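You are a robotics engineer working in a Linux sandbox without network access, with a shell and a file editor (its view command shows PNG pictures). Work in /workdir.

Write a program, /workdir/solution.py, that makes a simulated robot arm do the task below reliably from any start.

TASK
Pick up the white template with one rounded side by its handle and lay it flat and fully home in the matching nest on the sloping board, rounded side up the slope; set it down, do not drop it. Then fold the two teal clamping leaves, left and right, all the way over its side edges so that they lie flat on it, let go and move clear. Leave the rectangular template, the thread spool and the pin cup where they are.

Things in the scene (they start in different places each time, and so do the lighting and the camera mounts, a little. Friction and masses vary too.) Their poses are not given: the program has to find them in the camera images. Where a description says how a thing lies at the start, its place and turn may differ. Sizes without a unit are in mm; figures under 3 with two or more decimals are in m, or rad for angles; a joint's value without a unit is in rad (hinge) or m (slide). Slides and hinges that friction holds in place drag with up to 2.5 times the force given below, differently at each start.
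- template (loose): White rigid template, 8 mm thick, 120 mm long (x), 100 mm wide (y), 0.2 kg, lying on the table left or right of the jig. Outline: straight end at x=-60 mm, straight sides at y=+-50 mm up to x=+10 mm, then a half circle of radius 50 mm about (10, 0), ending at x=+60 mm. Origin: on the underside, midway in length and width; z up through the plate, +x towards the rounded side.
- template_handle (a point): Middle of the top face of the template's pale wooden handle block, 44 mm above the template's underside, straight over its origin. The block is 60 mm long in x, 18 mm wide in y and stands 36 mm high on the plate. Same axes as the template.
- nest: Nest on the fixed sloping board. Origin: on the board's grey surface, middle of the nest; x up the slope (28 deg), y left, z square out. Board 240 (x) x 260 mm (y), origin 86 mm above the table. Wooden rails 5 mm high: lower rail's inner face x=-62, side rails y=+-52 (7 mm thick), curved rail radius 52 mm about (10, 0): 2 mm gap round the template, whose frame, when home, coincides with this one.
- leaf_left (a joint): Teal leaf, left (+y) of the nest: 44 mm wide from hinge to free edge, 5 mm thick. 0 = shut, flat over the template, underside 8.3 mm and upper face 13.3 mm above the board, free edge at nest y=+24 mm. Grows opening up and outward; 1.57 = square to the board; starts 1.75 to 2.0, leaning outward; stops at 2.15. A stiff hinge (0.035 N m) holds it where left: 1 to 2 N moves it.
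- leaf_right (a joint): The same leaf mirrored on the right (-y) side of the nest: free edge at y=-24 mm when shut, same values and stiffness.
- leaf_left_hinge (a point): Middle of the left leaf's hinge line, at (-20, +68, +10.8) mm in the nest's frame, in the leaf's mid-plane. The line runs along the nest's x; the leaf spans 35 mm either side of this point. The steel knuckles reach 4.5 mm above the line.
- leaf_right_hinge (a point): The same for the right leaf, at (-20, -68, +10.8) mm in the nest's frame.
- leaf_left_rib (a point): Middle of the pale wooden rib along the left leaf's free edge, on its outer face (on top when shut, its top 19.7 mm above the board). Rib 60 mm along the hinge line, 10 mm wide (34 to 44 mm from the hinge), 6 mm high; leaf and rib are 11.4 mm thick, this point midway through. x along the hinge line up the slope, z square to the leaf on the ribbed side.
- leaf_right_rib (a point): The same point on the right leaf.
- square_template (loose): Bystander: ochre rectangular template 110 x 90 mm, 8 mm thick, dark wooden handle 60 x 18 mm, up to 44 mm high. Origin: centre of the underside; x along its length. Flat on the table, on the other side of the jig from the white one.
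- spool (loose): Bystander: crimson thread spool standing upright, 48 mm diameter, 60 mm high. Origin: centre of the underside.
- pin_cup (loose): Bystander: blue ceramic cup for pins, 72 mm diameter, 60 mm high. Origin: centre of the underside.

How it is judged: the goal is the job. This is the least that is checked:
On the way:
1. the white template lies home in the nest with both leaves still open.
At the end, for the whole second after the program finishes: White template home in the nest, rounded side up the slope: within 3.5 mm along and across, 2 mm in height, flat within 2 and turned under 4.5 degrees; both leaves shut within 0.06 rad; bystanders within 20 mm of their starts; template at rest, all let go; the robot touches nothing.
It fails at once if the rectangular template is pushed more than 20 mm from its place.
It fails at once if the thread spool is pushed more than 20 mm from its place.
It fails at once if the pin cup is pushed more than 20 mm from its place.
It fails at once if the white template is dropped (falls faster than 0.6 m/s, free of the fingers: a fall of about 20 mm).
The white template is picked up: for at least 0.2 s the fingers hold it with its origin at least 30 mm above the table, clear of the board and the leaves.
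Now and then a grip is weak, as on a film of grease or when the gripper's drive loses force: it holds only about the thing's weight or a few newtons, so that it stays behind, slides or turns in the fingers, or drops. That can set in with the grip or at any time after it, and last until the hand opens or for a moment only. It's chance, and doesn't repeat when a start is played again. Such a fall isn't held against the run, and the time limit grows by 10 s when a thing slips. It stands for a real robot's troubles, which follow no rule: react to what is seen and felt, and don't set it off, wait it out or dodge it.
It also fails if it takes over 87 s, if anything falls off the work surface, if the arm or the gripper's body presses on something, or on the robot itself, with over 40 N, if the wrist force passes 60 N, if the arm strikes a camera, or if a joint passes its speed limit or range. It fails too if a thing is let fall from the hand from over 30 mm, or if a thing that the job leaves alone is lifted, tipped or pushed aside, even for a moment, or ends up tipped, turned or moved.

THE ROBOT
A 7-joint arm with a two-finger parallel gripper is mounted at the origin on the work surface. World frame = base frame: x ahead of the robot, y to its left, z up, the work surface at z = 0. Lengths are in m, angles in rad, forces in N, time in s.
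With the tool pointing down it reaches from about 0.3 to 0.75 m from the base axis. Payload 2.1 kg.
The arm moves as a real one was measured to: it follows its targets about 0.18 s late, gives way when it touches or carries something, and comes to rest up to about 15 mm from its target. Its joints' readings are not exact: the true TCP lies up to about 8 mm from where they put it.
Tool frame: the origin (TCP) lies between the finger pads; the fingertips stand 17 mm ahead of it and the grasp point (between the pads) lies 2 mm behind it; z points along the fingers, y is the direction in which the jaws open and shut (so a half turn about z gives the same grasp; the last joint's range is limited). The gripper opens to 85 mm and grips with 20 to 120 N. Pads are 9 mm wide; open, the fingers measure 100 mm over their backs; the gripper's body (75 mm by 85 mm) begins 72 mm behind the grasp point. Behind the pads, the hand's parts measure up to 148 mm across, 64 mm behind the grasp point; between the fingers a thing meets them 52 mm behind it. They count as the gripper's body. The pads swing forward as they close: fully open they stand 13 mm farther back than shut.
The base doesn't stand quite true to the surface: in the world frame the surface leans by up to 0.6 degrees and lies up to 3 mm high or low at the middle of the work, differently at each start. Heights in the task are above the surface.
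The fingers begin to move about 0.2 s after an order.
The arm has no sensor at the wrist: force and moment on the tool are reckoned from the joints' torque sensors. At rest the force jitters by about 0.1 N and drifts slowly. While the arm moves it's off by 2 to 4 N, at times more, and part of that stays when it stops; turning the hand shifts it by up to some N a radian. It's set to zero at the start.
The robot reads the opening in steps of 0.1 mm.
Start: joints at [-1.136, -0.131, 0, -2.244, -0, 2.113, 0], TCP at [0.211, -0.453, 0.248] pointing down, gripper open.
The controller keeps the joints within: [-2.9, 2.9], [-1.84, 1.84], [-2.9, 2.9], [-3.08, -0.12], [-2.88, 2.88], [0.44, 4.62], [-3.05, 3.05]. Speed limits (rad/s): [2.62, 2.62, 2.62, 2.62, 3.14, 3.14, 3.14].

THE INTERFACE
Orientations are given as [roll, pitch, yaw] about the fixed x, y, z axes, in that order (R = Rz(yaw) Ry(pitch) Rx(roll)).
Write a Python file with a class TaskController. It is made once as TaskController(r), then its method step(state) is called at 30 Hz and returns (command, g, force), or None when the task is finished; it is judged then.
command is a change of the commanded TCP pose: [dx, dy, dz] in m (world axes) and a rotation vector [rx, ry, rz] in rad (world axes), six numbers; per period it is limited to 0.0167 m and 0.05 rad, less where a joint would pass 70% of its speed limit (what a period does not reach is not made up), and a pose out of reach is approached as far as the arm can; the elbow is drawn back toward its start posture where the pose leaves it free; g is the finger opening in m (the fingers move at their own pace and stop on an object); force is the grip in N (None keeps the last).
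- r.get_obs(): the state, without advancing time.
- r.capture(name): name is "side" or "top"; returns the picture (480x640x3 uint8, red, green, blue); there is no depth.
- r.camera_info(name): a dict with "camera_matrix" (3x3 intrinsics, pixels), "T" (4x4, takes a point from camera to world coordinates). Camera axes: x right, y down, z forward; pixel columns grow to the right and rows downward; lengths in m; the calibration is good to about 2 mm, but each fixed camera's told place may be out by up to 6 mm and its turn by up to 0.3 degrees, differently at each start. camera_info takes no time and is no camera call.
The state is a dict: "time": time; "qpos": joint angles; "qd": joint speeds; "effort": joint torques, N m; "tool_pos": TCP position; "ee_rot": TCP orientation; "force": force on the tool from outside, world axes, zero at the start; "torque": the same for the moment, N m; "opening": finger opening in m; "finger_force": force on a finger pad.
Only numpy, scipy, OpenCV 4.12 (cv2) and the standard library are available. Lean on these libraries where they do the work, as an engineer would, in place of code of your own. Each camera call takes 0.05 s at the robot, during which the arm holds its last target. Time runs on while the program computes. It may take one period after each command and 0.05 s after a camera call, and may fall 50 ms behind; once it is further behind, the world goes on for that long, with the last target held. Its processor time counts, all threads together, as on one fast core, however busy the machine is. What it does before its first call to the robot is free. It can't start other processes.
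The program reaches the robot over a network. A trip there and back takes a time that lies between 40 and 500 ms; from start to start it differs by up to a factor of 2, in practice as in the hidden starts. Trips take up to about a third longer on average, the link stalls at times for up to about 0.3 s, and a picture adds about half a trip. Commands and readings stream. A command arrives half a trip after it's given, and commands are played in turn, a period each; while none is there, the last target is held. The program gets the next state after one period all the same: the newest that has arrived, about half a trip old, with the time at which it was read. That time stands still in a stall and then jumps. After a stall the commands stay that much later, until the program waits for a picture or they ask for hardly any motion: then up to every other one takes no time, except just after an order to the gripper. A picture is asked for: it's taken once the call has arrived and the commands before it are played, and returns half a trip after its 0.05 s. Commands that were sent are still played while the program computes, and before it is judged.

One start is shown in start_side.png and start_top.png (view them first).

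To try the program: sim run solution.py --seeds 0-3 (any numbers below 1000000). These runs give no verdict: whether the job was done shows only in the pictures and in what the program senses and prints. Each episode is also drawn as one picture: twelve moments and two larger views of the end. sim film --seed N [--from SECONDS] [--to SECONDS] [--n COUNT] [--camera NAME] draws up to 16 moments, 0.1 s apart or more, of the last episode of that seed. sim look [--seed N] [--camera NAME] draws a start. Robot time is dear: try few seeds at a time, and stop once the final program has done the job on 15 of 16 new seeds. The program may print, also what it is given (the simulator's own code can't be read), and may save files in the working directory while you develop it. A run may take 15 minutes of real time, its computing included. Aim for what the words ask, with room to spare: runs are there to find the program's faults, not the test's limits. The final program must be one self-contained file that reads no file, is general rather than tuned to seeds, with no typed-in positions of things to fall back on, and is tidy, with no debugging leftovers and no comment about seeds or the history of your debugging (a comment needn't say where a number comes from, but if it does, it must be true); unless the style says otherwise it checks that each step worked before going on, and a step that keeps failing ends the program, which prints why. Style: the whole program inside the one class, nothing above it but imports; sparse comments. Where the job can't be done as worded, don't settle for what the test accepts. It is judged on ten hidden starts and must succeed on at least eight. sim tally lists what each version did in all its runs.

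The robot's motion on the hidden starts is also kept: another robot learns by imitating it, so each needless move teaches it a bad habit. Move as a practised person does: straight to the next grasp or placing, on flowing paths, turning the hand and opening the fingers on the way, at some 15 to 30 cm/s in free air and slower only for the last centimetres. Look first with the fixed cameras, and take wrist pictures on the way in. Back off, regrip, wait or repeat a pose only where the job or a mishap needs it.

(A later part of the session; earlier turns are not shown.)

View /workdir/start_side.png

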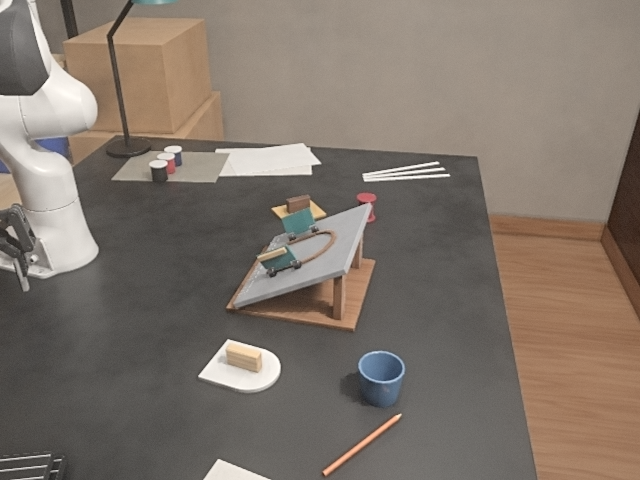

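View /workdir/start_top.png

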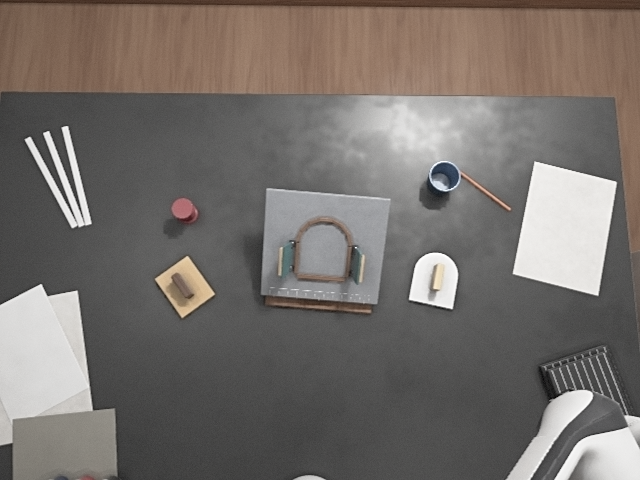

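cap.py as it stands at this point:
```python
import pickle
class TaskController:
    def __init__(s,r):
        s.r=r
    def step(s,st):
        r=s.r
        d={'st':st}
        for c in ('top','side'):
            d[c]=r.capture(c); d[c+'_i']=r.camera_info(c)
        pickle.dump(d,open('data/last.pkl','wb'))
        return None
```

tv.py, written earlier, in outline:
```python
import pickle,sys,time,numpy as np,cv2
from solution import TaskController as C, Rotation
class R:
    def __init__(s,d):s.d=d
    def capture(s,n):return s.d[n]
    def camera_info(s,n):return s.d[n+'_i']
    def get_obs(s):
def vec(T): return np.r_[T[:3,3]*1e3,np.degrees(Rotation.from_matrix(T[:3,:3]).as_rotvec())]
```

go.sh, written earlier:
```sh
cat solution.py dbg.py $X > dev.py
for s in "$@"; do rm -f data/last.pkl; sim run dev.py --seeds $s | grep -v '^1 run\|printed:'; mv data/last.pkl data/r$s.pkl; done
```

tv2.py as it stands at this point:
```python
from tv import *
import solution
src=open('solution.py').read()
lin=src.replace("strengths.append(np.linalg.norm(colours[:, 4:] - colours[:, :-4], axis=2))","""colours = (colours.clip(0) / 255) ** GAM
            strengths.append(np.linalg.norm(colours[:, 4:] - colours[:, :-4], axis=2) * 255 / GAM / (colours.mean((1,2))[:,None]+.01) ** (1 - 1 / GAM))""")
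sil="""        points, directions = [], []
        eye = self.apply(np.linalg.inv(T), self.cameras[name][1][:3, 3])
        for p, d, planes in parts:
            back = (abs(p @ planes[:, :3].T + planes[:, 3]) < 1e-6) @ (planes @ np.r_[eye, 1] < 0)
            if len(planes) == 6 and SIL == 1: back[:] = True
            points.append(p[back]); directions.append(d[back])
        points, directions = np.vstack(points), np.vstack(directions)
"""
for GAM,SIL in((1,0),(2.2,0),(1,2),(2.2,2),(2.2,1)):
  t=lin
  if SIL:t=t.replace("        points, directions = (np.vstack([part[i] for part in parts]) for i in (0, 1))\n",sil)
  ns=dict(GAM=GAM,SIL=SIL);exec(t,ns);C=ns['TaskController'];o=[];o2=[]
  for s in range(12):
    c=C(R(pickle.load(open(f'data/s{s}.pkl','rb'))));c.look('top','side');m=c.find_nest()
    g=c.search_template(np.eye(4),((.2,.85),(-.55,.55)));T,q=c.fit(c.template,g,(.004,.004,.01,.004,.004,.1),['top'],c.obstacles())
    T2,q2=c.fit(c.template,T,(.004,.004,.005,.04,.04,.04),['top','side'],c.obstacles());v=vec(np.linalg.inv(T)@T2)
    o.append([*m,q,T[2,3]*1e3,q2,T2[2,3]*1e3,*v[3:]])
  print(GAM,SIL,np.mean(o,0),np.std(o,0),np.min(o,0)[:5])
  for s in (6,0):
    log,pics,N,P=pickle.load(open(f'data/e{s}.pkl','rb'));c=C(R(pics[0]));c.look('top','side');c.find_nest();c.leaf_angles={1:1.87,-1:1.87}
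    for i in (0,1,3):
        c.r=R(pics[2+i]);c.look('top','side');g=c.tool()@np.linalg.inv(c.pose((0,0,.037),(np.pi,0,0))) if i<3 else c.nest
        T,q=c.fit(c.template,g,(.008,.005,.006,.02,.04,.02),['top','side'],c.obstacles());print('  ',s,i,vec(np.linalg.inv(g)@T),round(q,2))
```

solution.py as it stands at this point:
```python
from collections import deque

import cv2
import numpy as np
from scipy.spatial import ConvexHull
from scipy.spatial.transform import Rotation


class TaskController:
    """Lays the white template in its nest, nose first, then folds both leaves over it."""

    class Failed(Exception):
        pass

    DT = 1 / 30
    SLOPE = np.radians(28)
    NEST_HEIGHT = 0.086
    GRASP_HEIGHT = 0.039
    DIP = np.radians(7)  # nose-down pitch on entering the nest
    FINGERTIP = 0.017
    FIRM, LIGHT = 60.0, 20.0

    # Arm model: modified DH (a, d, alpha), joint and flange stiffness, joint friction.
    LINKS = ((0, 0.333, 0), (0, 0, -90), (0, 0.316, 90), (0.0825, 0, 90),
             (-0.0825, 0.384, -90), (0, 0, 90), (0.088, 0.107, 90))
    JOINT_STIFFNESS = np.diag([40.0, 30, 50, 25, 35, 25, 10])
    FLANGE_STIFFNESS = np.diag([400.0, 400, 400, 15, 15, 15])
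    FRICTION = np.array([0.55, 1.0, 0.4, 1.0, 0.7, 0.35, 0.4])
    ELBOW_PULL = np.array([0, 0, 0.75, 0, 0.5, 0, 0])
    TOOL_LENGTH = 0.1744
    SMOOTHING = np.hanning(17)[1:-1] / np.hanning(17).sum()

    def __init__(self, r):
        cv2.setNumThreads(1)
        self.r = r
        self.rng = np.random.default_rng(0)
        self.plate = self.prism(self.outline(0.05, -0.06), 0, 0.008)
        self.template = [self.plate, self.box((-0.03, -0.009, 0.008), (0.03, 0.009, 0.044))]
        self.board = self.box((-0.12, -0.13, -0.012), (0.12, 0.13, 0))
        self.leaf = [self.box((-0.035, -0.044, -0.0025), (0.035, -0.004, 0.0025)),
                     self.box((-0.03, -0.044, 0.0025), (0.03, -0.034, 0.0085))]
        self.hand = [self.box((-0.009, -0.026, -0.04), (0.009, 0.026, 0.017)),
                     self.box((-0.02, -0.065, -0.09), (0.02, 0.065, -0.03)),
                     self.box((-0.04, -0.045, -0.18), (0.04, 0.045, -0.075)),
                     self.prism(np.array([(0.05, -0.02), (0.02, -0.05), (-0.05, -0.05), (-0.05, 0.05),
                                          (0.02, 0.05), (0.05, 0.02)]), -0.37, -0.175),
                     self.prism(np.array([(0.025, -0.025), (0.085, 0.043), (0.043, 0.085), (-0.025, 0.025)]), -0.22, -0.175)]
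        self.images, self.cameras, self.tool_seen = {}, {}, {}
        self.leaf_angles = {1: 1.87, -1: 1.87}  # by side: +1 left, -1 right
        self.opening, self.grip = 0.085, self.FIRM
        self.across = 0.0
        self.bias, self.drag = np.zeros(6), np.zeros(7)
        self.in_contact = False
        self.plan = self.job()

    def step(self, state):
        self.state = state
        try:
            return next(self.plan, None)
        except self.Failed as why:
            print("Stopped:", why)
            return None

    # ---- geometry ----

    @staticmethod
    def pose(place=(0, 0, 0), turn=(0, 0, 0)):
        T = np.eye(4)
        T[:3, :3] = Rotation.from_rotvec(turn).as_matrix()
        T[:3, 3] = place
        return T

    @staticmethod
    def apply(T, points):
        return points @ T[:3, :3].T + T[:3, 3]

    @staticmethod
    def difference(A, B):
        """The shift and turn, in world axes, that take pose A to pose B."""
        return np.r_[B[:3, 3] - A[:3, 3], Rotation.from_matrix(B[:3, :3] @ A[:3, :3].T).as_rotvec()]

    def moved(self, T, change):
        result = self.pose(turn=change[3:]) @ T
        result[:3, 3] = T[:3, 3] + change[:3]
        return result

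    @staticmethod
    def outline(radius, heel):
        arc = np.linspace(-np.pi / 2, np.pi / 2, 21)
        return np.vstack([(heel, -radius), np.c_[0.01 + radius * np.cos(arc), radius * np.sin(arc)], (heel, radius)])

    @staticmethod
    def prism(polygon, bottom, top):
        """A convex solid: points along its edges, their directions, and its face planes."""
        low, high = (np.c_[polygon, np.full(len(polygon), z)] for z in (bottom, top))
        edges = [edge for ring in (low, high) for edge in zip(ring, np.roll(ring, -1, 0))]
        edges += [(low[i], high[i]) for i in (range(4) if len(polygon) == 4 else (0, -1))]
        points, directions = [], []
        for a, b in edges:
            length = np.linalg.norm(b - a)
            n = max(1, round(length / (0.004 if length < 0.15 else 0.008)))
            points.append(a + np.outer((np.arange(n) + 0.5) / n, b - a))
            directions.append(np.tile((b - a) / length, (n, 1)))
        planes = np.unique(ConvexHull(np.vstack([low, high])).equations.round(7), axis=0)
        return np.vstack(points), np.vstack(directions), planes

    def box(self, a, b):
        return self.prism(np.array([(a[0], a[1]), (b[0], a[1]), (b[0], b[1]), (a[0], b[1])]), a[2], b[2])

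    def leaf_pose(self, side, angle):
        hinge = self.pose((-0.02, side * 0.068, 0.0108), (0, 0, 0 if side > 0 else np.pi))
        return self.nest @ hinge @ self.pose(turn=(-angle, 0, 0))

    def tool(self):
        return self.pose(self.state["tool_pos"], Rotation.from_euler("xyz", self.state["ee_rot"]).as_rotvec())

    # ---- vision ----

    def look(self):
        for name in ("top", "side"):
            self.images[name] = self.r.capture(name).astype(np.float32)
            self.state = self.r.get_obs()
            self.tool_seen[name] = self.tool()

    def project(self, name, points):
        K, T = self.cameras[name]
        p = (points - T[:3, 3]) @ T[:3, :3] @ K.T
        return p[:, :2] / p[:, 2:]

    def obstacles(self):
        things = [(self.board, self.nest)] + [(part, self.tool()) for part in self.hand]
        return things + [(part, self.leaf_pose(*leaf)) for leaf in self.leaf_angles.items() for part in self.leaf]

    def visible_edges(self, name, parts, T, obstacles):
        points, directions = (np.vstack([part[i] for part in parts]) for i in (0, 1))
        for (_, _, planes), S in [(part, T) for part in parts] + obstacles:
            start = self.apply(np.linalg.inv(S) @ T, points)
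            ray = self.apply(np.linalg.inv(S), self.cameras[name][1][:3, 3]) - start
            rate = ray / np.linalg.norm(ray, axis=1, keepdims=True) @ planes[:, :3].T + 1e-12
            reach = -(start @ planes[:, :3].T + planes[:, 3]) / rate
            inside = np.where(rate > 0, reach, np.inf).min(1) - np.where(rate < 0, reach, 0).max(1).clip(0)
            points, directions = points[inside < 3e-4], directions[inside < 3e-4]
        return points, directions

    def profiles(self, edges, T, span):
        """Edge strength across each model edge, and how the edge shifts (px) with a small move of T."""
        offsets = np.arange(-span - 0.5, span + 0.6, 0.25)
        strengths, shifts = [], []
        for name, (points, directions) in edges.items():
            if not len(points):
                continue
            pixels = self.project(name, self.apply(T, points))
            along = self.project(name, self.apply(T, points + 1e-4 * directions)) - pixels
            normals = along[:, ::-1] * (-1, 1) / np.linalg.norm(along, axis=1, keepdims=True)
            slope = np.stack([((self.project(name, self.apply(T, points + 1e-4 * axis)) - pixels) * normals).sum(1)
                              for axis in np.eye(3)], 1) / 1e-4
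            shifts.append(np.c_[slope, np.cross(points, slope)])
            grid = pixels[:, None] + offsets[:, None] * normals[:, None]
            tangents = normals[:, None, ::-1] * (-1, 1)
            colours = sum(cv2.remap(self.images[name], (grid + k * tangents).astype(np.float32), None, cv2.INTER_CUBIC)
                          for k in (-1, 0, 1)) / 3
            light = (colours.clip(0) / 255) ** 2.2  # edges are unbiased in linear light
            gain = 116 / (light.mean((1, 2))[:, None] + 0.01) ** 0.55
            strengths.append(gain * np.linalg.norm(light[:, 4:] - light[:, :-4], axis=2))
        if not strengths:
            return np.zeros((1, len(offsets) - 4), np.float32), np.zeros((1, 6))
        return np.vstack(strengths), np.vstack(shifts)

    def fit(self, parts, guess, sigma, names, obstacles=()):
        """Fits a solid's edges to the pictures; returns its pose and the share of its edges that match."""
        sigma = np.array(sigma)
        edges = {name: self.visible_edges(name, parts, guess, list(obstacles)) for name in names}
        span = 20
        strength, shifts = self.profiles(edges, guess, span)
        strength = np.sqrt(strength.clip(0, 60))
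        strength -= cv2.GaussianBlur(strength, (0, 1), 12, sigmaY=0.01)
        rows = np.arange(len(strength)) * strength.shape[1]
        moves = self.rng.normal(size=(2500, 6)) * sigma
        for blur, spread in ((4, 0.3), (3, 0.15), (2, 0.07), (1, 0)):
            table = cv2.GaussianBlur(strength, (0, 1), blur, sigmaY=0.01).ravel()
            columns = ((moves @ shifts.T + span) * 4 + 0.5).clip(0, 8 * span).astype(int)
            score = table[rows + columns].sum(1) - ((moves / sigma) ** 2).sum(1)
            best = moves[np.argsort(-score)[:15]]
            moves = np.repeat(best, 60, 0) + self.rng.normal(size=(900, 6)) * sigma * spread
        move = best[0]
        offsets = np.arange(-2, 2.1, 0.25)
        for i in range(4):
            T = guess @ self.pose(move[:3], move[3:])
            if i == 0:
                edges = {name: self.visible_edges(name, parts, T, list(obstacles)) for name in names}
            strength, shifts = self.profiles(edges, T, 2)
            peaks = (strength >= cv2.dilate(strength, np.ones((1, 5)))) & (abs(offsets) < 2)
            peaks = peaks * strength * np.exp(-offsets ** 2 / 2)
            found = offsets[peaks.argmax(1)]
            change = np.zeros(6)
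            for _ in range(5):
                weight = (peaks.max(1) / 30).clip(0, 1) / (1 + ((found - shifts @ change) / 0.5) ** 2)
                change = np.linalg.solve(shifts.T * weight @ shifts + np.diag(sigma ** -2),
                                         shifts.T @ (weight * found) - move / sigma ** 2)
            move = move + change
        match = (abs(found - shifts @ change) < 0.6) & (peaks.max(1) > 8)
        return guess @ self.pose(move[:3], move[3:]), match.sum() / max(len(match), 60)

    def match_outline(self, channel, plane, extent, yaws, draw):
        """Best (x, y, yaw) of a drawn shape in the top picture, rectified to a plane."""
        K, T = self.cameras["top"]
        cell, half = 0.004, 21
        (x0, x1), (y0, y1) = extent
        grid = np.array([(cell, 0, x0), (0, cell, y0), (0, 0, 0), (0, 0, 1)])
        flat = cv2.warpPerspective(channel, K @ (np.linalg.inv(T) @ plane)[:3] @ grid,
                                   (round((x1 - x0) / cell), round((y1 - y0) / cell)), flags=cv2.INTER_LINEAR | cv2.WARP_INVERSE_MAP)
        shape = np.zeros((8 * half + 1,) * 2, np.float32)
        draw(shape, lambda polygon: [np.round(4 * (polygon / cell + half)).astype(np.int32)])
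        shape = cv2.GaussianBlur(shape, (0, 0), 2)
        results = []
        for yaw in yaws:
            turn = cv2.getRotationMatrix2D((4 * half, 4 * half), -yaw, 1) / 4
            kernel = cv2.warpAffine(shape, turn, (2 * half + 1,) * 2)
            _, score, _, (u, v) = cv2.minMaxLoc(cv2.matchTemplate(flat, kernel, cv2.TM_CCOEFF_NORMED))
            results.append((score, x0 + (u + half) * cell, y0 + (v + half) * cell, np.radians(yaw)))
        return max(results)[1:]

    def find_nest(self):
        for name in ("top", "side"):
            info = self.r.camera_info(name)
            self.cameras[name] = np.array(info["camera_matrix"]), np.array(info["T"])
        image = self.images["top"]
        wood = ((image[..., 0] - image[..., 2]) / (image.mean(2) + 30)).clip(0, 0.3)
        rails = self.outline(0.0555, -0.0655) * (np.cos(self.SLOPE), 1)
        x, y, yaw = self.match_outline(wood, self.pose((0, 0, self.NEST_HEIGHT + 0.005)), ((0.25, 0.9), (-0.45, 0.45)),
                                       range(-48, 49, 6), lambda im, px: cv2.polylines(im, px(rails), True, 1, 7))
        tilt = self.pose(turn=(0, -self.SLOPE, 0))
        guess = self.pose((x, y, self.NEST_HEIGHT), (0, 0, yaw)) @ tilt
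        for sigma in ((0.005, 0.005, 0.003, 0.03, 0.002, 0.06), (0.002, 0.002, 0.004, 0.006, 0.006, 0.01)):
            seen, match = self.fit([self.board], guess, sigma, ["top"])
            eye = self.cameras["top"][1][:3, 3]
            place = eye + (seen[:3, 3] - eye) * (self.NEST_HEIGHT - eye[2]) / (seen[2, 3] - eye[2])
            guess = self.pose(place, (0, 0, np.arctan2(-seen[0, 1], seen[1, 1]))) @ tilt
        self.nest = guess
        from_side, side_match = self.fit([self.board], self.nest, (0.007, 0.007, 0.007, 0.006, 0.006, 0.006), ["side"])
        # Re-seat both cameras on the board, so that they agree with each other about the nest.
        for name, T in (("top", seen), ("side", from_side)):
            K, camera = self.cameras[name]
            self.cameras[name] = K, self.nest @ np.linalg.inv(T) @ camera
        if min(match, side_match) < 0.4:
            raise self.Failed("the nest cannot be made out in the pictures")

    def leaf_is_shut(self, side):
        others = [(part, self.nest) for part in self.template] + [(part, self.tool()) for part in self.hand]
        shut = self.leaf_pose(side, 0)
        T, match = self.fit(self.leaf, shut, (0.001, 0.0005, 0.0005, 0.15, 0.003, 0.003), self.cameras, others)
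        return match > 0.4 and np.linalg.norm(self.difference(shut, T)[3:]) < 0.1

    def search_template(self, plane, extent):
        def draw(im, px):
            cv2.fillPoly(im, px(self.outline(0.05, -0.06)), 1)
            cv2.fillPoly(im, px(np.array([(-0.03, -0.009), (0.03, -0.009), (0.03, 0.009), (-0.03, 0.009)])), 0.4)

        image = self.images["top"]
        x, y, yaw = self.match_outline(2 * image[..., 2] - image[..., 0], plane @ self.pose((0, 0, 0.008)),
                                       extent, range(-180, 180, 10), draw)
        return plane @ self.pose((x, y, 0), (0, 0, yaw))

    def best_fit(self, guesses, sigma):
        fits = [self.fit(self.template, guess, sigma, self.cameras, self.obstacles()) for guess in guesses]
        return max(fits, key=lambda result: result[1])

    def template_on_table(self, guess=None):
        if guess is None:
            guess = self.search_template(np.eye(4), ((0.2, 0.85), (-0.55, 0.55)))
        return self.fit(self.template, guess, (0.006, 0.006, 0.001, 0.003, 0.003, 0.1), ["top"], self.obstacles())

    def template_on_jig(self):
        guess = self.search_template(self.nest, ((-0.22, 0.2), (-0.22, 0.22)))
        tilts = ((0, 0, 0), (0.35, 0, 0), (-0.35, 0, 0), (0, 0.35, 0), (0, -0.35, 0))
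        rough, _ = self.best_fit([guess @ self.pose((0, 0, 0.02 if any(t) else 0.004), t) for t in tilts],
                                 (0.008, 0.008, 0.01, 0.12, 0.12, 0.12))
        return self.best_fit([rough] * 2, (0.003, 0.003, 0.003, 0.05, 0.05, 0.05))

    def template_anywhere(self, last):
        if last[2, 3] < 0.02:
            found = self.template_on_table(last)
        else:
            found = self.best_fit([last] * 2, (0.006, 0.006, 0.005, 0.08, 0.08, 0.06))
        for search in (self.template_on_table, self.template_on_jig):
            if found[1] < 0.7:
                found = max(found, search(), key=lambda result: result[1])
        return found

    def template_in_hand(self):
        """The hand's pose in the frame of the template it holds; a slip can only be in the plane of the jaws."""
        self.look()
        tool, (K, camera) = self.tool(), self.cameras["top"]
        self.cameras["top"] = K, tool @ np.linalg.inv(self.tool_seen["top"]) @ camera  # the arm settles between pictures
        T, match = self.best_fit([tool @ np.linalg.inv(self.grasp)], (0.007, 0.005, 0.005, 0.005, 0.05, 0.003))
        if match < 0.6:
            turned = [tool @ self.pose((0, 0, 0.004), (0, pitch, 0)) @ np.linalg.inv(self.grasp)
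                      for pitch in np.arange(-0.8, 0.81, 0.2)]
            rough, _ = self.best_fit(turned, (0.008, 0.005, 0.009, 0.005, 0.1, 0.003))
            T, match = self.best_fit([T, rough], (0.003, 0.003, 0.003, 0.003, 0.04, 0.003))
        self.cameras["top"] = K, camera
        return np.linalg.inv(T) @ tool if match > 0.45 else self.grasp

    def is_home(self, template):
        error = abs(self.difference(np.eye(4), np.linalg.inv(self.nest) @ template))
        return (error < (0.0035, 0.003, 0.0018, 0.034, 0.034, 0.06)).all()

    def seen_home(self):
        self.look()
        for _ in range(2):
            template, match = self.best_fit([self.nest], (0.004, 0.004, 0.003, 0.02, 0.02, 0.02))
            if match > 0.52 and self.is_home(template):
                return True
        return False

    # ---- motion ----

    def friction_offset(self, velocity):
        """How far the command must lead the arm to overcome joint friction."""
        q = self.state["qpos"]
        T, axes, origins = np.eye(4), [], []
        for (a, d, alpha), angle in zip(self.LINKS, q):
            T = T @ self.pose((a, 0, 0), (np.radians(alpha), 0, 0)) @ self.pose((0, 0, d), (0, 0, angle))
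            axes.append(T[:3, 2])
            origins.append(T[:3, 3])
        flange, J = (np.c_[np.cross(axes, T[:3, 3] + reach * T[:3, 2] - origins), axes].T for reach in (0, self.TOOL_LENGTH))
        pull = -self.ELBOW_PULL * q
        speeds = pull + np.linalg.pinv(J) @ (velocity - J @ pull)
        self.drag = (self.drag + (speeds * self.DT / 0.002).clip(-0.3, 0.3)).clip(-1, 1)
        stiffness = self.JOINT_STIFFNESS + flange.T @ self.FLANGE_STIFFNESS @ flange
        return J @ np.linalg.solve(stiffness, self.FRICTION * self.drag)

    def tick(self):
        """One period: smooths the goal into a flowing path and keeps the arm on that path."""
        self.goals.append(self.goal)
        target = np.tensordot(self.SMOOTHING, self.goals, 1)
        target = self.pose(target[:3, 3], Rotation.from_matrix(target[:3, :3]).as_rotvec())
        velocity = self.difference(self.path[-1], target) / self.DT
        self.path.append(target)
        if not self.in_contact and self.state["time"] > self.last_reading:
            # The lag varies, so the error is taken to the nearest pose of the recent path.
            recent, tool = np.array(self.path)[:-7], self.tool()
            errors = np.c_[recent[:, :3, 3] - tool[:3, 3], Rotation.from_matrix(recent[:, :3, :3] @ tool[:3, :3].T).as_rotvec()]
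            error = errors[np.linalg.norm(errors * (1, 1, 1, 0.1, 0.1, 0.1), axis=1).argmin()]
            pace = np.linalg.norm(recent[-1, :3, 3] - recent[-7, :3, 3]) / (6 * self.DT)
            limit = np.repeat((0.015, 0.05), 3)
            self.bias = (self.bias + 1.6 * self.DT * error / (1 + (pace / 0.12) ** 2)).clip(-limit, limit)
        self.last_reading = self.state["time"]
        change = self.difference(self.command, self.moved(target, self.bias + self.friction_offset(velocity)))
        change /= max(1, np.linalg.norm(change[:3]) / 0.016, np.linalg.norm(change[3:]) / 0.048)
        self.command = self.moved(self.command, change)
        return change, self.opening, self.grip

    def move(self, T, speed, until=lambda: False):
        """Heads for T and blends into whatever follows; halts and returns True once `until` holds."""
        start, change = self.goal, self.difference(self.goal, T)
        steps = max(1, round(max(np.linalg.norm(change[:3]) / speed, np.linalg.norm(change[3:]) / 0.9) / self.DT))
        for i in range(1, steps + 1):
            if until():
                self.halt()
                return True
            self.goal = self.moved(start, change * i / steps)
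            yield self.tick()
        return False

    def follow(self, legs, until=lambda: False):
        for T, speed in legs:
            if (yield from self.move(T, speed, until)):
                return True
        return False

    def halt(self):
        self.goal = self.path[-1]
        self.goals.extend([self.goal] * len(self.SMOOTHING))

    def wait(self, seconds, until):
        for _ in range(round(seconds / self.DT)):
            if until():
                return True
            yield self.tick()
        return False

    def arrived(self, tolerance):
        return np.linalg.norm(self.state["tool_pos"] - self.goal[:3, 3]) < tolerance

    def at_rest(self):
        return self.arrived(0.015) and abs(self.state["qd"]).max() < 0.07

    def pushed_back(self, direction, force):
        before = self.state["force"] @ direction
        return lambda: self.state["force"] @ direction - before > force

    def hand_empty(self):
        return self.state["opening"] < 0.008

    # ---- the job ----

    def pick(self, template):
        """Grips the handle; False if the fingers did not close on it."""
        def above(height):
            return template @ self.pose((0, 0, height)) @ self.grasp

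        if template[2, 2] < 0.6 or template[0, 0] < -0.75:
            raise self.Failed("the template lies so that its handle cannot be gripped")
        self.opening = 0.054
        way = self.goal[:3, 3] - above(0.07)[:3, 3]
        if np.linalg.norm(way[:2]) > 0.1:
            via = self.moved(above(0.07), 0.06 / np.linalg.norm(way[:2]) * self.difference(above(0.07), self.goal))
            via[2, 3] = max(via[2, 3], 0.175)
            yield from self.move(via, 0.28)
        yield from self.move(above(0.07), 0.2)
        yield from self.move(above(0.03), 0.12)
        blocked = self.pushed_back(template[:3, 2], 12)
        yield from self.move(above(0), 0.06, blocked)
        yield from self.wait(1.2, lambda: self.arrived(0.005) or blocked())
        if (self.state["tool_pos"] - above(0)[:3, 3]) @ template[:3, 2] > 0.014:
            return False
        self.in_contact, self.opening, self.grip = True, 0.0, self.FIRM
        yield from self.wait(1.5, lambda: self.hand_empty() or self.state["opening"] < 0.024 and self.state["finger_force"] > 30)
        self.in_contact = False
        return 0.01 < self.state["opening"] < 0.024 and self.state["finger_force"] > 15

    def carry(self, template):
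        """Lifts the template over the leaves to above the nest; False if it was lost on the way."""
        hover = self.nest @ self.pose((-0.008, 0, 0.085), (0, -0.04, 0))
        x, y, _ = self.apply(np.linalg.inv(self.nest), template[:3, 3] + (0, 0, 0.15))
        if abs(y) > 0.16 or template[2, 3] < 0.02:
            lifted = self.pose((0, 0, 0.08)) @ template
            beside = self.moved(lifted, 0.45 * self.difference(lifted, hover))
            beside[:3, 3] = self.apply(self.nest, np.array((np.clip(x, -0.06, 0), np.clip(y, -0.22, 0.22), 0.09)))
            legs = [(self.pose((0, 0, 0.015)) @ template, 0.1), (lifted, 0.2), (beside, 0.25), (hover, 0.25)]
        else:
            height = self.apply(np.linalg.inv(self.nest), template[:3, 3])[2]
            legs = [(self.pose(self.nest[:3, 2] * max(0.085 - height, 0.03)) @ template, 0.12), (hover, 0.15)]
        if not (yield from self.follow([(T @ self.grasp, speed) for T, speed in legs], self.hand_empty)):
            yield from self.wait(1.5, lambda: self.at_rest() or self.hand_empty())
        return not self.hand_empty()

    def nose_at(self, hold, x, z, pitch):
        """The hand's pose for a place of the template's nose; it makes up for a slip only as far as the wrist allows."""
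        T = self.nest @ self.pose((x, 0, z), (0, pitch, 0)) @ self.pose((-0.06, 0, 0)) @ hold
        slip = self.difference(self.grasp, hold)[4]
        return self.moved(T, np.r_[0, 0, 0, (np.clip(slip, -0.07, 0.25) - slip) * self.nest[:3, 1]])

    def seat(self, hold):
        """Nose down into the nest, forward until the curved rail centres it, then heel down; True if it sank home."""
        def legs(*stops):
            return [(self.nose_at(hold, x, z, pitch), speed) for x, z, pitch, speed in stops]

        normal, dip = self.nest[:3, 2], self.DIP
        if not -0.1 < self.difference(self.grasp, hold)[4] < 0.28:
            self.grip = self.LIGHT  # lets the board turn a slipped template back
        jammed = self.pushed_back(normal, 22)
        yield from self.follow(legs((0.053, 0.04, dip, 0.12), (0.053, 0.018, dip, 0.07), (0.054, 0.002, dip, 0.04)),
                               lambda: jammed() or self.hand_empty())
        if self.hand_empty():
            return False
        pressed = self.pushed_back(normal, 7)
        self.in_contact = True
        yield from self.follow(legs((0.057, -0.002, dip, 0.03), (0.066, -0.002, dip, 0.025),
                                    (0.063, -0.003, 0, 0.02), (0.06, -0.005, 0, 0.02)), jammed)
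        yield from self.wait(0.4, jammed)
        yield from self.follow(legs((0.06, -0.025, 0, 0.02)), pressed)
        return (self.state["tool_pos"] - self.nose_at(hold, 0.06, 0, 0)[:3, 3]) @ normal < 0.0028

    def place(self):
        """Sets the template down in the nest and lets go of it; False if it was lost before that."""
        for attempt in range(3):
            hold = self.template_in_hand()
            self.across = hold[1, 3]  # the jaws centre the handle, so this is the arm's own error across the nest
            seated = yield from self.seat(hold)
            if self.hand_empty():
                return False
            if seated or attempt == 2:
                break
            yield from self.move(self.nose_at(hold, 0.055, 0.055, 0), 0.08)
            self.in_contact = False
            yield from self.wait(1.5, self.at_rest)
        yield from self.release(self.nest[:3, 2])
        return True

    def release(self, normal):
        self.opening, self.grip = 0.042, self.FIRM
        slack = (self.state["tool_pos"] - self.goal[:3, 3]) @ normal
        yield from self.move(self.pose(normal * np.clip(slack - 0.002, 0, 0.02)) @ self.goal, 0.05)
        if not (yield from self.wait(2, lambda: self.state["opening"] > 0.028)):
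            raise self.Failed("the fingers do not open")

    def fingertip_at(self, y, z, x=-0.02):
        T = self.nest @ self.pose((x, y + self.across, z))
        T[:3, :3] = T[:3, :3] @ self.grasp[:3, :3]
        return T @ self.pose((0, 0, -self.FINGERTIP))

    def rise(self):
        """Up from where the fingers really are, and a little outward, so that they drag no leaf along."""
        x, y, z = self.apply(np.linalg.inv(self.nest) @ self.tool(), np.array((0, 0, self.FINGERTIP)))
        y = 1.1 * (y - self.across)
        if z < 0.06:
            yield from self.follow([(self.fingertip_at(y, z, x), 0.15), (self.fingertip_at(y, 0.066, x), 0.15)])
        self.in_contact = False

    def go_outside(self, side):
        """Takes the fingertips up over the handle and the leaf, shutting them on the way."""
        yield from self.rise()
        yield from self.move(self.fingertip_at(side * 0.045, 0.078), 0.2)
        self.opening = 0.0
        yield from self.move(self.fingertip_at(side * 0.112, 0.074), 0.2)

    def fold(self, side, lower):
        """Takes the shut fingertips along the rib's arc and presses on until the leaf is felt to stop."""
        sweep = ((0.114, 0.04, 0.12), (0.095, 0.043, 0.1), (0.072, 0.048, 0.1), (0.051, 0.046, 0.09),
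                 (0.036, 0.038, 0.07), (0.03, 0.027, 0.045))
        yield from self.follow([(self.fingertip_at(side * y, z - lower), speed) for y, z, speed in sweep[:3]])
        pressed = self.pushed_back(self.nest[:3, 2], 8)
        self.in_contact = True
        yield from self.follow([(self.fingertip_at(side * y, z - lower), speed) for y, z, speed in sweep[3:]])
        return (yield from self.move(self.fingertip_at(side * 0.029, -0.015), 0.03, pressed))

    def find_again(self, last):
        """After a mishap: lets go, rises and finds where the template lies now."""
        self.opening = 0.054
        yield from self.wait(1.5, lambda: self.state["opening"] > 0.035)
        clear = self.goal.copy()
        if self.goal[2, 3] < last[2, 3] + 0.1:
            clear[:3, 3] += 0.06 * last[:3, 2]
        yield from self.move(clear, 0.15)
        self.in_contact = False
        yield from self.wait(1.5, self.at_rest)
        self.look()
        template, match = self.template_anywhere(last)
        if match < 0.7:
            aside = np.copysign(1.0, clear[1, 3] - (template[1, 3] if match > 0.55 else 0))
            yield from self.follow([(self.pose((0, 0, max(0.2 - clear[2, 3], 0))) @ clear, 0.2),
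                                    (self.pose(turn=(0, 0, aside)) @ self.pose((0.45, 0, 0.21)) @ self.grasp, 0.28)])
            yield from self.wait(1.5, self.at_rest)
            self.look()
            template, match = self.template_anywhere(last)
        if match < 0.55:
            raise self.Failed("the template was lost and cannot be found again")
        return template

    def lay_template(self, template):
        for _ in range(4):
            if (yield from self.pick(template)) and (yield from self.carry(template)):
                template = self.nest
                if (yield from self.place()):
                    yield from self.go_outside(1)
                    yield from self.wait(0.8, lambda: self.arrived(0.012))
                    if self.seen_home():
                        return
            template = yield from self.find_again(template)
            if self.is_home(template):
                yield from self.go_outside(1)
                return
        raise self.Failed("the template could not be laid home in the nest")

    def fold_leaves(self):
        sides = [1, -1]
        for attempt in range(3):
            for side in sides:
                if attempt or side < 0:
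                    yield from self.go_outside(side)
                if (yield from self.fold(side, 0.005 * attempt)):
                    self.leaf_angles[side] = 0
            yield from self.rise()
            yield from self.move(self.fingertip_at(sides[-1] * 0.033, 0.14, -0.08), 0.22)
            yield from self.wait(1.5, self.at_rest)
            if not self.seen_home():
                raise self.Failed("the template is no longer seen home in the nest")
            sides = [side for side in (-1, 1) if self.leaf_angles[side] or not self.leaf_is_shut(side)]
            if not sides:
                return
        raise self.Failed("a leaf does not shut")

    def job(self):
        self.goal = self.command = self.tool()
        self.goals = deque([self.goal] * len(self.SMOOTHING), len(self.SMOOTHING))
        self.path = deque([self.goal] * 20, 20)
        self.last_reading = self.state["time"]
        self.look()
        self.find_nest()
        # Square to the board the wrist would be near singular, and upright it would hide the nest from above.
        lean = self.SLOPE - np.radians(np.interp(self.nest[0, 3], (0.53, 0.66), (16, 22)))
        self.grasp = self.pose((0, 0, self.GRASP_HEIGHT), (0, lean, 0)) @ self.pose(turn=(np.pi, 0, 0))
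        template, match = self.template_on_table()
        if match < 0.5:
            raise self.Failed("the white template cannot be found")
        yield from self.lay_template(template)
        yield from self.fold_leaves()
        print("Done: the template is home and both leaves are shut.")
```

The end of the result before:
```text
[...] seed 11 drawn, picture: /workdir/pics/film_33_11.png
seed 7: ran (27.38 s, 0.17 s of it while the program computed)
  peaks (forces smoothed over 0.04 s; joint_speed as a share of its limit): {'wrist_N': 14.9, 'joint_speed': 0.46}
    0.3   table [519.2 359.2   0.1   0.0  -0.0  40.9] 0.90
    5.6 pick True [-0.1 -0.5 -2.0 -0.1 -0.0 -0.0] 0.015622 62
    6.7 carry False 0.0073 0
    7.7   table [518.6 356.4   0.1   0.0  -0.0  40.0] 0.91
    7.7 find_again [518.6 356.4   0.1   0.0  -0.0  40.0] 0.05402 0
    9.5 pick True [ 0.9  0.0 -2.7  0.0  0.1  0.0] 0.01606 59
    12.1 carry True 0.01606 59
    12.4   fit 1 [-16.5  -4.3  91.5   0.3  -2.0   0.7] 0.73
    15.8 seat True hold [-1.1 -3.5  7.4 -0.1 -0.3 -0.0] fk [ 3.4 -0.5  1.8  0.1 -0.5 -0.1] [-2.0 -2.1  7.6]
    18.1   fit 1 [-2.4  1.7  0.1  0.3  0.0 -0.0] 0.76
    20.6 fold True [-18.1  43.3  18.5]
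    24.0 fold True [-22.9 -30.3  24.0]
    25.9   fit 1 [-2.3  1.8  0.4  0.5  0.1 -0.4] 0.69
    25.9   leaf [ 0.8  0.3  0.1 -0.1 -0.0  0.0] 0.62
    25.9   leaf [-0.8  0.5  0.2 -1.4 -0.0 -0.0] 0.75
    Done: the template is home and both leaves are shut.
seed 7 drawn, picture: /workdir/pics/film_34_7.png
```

```bash
cd /workdir; python - <<'E'
s=open('solution.py').read()
def rep(a,b):
    global s
    assert a in s,a
    s=s.replace(a,b)
rep("""        T, match = self.fit(self.leaf, shut, (0.001, 0.0005, 0.0005, 0.15, 0.003, 0.003), self.cameras, others)
        return match > 0.4 and np.linalg.norm(self.difference(shut, T)[3:]) < 0.1
""","""        T, match = max((self.fit(self.leaf, shut, (0.001, 0.0005, 0.0005, swing, 0.003, 0.003), self.cameras, others)
                        for swing in (0.03, 0.15)), key=lambda result: result[1])
        angle = -self.difference(np.eye(4), np.linalg.inv(shut) @ T)[3]
        return match > 0.5 and angle < 0.055
""")
rep("""        image = self.images["top"]
        wood = ((image[..., 0] - image[..., 2]) / (image.mean(2) + 30)).clip(0, 0.3)
""","")
rep("""self.match_outline(wood, self.pose((0, 0, self.NEST_HEIGHT + 0.005)), ((0.25, 0.9), (-0.45, 0.45)),
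                                       range(-48, 49, 6), lambda""","""self.match_outline(self.woodiness(), self.pose((0, 0, self.NEST_HEIGHT + 0.005)),
                                       ((0.25, 0.9), (-0.45, 0.45)), range(-48, 49, 6),
                                       lambda""")
rep("""    def find_nest(self):""","""    def woodiness(self):
        image = self.images["top"]
        return ((image[..., 0] - image[..., 2]) / (image.mean(2) + 30)).clip(0, 0.3)

    def find_nest(self):""")
rep("""        return self.best_fit([rough] * 2, (0.003, 0.003, 0.003, 0.05, 0.05, 0.05))
""","""        T, match = self.best_fit([rough] * 2, (0.003, 0.003, 0.003, 0.05, 0.05, 0.05))
        handle = self.project("top", self.apply(T, np.linspace((-0.024, 0, 0.044), (0.024, 0, 0.044), 9)))
        wood = cv2.remap(self.woodiness(), handle[None].astype(np.float32), None, cv2.INTER_LINEAR)
        return T, match if wood.min() > 0.12 else 0
""")
rep("""(0.072, 0.048, 0.1), (0.051, 0.046, 0.09),
                 (0.036, 0.038, 0.07), (0.03, 0.027, 0.045))""","""(0.072, 0.047, 0.1), (0.051, 0.045, 0.09),
                 (0.037, 0.037, 0.07), (0.032, 0.027, 0.045))""")
rep("side * 0.029, -0.015","side * 0.031, -0.015")
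rep("""            template = yield from self.find_again(template)
""","""            print("The template slipped or is not home: looking for it again.")
            template = yield from self.find_again(template)
""")
rep("""                break
            yield from self.move(self.nose_at""","""                break
            print("The template did not sink into the nest: lifting it to try again.")
            yield from self.move(self.nose_at""")
rep("""            if not sides:
                return
""","""            if not sides:
                return
            print("A leaf is not shut yet.")
""")
open('solution.py','w').write(s)
E
echo "TURN=0.45" > p.py; X="p.py f_turn.py" bash go.sh 7
echo "DROP_Y=0.003" > p.py; X="p.py f_drop.py" bash go.sh 4
for s in $(seq 100 123); do sim run cap.py --seeds $s >/dev/null; mv data/last.pkl data/s$s.pkl; done
cat > ts.py <<'E'
from tv import *
ims=[]
for s in range(100,124):
    c=C(R(pickle.load(open(f'data/s{s}.pkl','rb'))));c.look();M=[];f=c.fit
    def g(*a): r=f(*a);M.append(r[1]);return r
    c.fit=g;c.find_nest();T,m=c.template_on_table()
    h=c.project("top", c.apply(T, np.linspace((-0.024, 0, 0.044), (0.024, 0, 0.044), 9)));w=cv2.remap(c.woodiness(),h[None].astype(np.float32),None,1).min()
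    print(s,vec(c.nest)[[0,1,5]],vec(T)[[0,1,5]],np.array(M),'rel',vec(np.linalg.inv(c.nest)@T)[1].round(),round(float(w),2))
    ims.append(show(c,'top',[(c.template,T,[]),([c.board],c.nest,[])],(T[:3,3]+c.nest[:3,3])/2,1,150))
cv2.imwrite('z.png',np.vstack([np.hstack(ims[i:i+6]) for i in range(0,24,6)]))
E
OMP_NUM_THREADS=1 python ts.py
```

View /workdir/z.png

```text
seed 7: ran (46.14 s, 1.43 s of it while the program computed)
  peaks (forces smoothed over 0.04 s; joint_speed as a share of its limit): {'wrist_N': 17.86, 'joint_speed': 0.47}
    0.3   table [519.2 359.2   0.1   0.0  -0.0  40.9] 0.90
    5.7 pick True [-0.1 -0.5 -2.0 -0.1 -0.0 -0.0] 0.015622 62
    8.7 carry True 0.015622 61
    9.0   fit 1 [-32.2   1.1  71.8   0.3   2.3   1.0] 0.35
    9.0   fit 9 [-28.7   0.7  84.5   0.1  24.6   1.0] 0.72
    9.0   fit 2 [-28.6   0.6  84.5   0.1  24.7   1.0] 0.72
    12.1 seat False hold [-14.9  -2.9   2.8  -0.0  26.0  -0.1] fk [-7.4  4.2 20.3  0.5 21.2 -0.1] [-3.4 -0.5 13.0]
    The template did not sink into the nest: lifting it to try again.
    13.9   fit 1 [-20.9   2.5  55.6   0.1  -0.7   0.0] 0.37
    13.9   fit 9 [-23.0   2.7  56.4   0.1  22.4   0.0] 0.81
    13.9   fit 2 [-22.9   2.6  56.5   0.1  22.4  -0.0] 0.81
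    16.7 seat False hold [-15.8  -1.4   2.6   0.1  26.2  -0.1] fk [-6.1  2.8 19.6  0.4 20.9  0.5] [-4.5  0.2 13.4]
    The template did not sink into the nest: lifting it to try again.
    18.5   fit 1 [-21.2   0.4  49.4  -0.1   0.8   0.5] 0.38
    18.5   fit 9 [-21.5   0.4  56.8  -0.1  22.0   0.4] 0.79
    18.5   fit 2 [-21.3   0.2  56.9  -0.1  22.0   0.4] 0.78
    21.4 seat False hold [-15.6  -1.7   2.7   0.0  26.1  -0.1] fk [-6.2  3.1 19.8  0.5 20.9  0.4] [-4.4 -0.3 14.5]
    23.5   fit 1 [ 3.6 -0.7 -1.3  0.4  0.3  0.6] 0.45
    23.5   fit 1 [ 3.4 -1.2 -1.5  0.8 -0.1  0.4] 0.43
    The template slipped or is not home: looking for it again.
    25.6   fit 2 [-10.6  -1.8  -5.3   1.5   1.7  -0.4] 0.36
    25.6   table [382.0  59.6   0.0  -0.1  -0.0  -0.5] 0.84
    25.6 find_again [382.0  59.6   0.0  -0.1  -0.0  -0.5] 0.05402 0
    28.5 pick True [-0.6 -0.3 -0.8 -0.0 -0.1  0.1] 0.015622 62
    30.6 carry True 0.015622 60
    31.0   fit 1 [-10.1  -1.1  82.2   0.2  -1.6   0.2] 0.74
    34.3 seat True hold [ 0.7 -2.0 -0.1 -0.0  0.1 -0.0] fk [ 2.6  0.2  0.4  0.2 -0.2  0.2] [-2.7 -1.3  7.8]
    36.5   fit 1 [-2.3  0.7 -0.0  0.3 -0.1 -0.2] 0.78
    38.9 fold True [-18.3  43.4  18.7]
    42.6 fold True [-24.1 -39.8  17.7]
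    44.6   fit 1 [-2.5  1.5  0.1  0.7 -0.1 -0.6] 0.67
    44.6   leaf [ 0.9  0.3  0.1 -0.0 -0.0 -0.0] 0.65
    44.6   leaf [ 0.9  0.2  0.1 -0.2 -0.0  0.0] 0.64
    44.6   leaf [-0.7  0.6  0.2 -0.4 -0.0 -0.0] 0.75
    44.6   leaf [-0.9  0.7  0.0  2.7 -0.0 -0.0] 0.72
    Done: the template is home and both leaves are shut.
seed 7 drawn, picture: /workdir/pics/film_35_7.png
seed 4: ran (43.61 s, 1.48 s of it while the program computed)
  peaks (forces smoothed over 0.04 s; joint_speed as a share of its limit): {'wrist_N': 14.5, 'joint_speed': 0.28}
    0.3   table [526.1 317.1   0.0   0.0  -0.0 -23.5] 0.90
    5.6 pick True [ 0.1 -3.0 -1.6 -0.3 -0.4 -0.2] 0.015914 60
    8.2 carry True 0.025988 0
    8.6   fit 1 [-3.7 16.8 85.6  0.6  0.6 -0.1] 0.13
    8.6   fit 9 [ 8.8 -0.7 60.8  0.6  8.7 -0.1] 0.32
    8.6   fit 2 [10.0  2.7 60.2  0.6 11.1 -0.1] 0.23
    8.6 seat False hold [-0.0 -0.0 -0.0  0.0  0.0  0.0] fk [-7.4  5.5 87.2  0.6 -2.2 -0.1] [ 2.0  1.0 -2.1]
    The template slipped or is not home: looking for it again.
    9.9   fit 2 [ 6.5 -4.6 -3.1 -1.2  2.3 -3.5] 0.43
    9.9   table [323.6 109.8   0.0  -0.0   0.0 162.2] 0.28
    9.9   fit 5 [ 82.4 -69.8  13.5 -23.9  -3.0  87.9] 0.42
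    9.9   fit 2 [ 79.4 -69.6  12.2 -21.4  -2.7  88.8] 0.39
    13.9   fit 2 [-0.7 -4.1  0.5  1.2  8.3 -0.1] 0.41
    13.9   table [355.8  11.8   0.1   0.0  -0.0 -20.8] 0.81
    13.9 find_again [355.8  11.8   0.1   0.0  -0.0 -20.8] 0.05402 0
    17.6 pick True [-1.5  0.5 -1.0  0.3  0.1 -0.0] 0.015914 60
    18.4 carry False 0.00146 0
    The template slipped or is not home: looking for it again.
    19.4   table [354.0   0.1   0.1   0.0  -0.0  -9.8] 0.25
    19.4   table [ 687.4 -127.5   -0.0    0.0    0.0   75.4] 0.45
    19.4   fit 5 [ 68.9 -67.7  -7.8   3.3   2.2  88.3] 0.39
    19.4   fit 2 [ 72.3 -68.3  -8.5   0.8  -1.3  90.0] 0.28
    23.4   table [354.2  10.6   0.1   0.0  -0.0 -22.6] 0.73
    23.4 find_again [354.2  10.6   0.1   0.0  -0.0 -22.6] 0.05402 0
    27.0 pick True [-1.0 -1.3 -1.1 -0.3  0.0  0.1] 0.015914 60
    29.2 carry True 0.015914 59
    29.5   fit 1 [-13.2   1.2  86.1   0.2  -0.5  -0.2] 0.81
    32.3 seat True hold [ 1.0  1.3  5.1  0.1  0.8 -0.0] fk [ 2.5 -0.1  0.6  0.1  0.2  0.2] [-1.4 -0.8  4.9]
    34.6   fit 1 [-2.2 -0.8 -0.1  1.0  0.5 -0.1] 0.82
    36.8 fold True [-18.1  32.2  22.7]
    40.1 fold True [-24.0 -37.5  22.5]
    42.1   fit 1 [-1.6 -1.0  0.7  0.3  0.8 -0.3] 0.75
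    42.1   leaf [-0.1  0.0 -0.0  0.2  0.0 -0.0] 0.71
    42.1   leaf [-0.1  0.0  0.0  0.2  0.0 -0.0] 0.71
    42.1   leaf [ 0.1  0.6  0.1 -0.1 -0.0  0.0] 0.78
    42.1   leaf [ 0.1  0.6  0.1 -0.1 -0.0  0.0] 0.79
    Done: the template is home and both leaves are shut.
seed 4 drawn, picture: /workdir/pics/film_36_4.png
100 [605.26 -45.43 -12.77] [ 570.78 -291.44   43.76] [0.78 0.79 0.76 0.93] rel -247.0 0.23
101 [595.63  -1.53   2.54] [533.22 353.97  -1.5 ] [0.68 0.78 0.74 0.84] rel 358.0 0.26
102 [585.49  14.15  -5.69] [499.86 255.94   5.77] [0.83 0.83 0.66 0.87] rel 232.0 0.23
103 [530.99 -67.42  10.21] [ 515.5  -360.77    3.21] [0.65 0.8  0.78 0.87] rel -286.0 0.25
104 [640.66  53.99 -10.43] [ 477.92 -333.9   -12.72] [0.8  0.79 0.78 0.85] rel -411.0 0.17
105 [631.96  23.92  -0.11] [538.96 293.9   -1.6 ] [0.88 0.89 0.91 0.93] rel 270.0 0.22
106 [675.48 -78.81  -1.14] [ 476.25 -308.07  -34.93] [0.91 0.92 0.88 0.89] rel -233.0 0.24
107 [615.86 -51.58   6.66] [507.82 274.    39.39] [0.77 0.77 0.65 0.84] rel 336.0 0.2
108 [626.12 -18.57  -4.06] [520.07 330.8   49.72] [0.88 0.88 0.88 0.85] rel 341.0 0.22
109 [637.39  -5.76  -4.41] [ 475.72 -289.53    7.54] [0.85 0.85 0.76 0.93] rel -296.0 0.23
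110 [642.89  51.6    0.27] [ 476.78 -288.58   28.86] [0.91 0.88 0.73 0.91] rel -339.0 0.19
111 [574.5   15.9    4.21] [ 487.77 -386.42   36.81] [0.79 0.79 0.64 0.88] rel -395.0 0.19
112 [575.72  36.97 -13.4 ] [ 402.67 -306.36  -28.43] [0.8  0.79 0.92 0.82] rel -375.0 0.26
113 [607.5  -63.18   3.01] [477.29 325.24 -24.15] [0.85 0.84 0.72 0.8 ] rel 395.0 0.21
114 [646.35  30.75   5.83] [ 503.08 -366.96  -12.6 ] [0.89 0.9  0.89 0.9 ] rel -381.0 0.26
115 [550.99  57.14   8.93] [405.13 249.75  -9.54] [0.77 0.81 0.87 0.97] rel 213.0 0.22
116 [573.41   9.34  12.47] [415.   296.82  14.78] [0.8  0.8  0.78 0.93] rel 315.0 0.17
117 [568.37  11.72  -4.16] [455.14 262.28 -10.75] [0.79 0.81 0.83 0.87] rel 241.0 0.24
118 [584.03  47.61  -8.07] [460.09 336.38  50.18] [0.77 0.78 0.86 0.91] rel 268.0 0.21
119 [684.09  63.62 -10.09] [ 544.39 -305.77  -48.07] [0.9  0.89 0.73 0.87] rel -388.0 0.2
120 [652.26 -51.34   4.56] [ 512.25 -299.52  -13.44] [0.7  0.82 0.59 0.89] rel -236.0 0.23
121 [551.54 -44.69   2.1 ] [482.9  300.67  -8.1 ] [0.79 0.89 0.92 0.91] rel 348.0 0.18
122 [558.8   10.46  -8.17] [ 557.33 -338.44  -36.76] [0.81 0.81 0.91 0.78] rel -345.0 0.19
123 [668.62 -11.36  -8.72] [470.24 332.13 -14.73] [0.95 0.96 0.91 0.9 ] rel 309.0 0.2
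```

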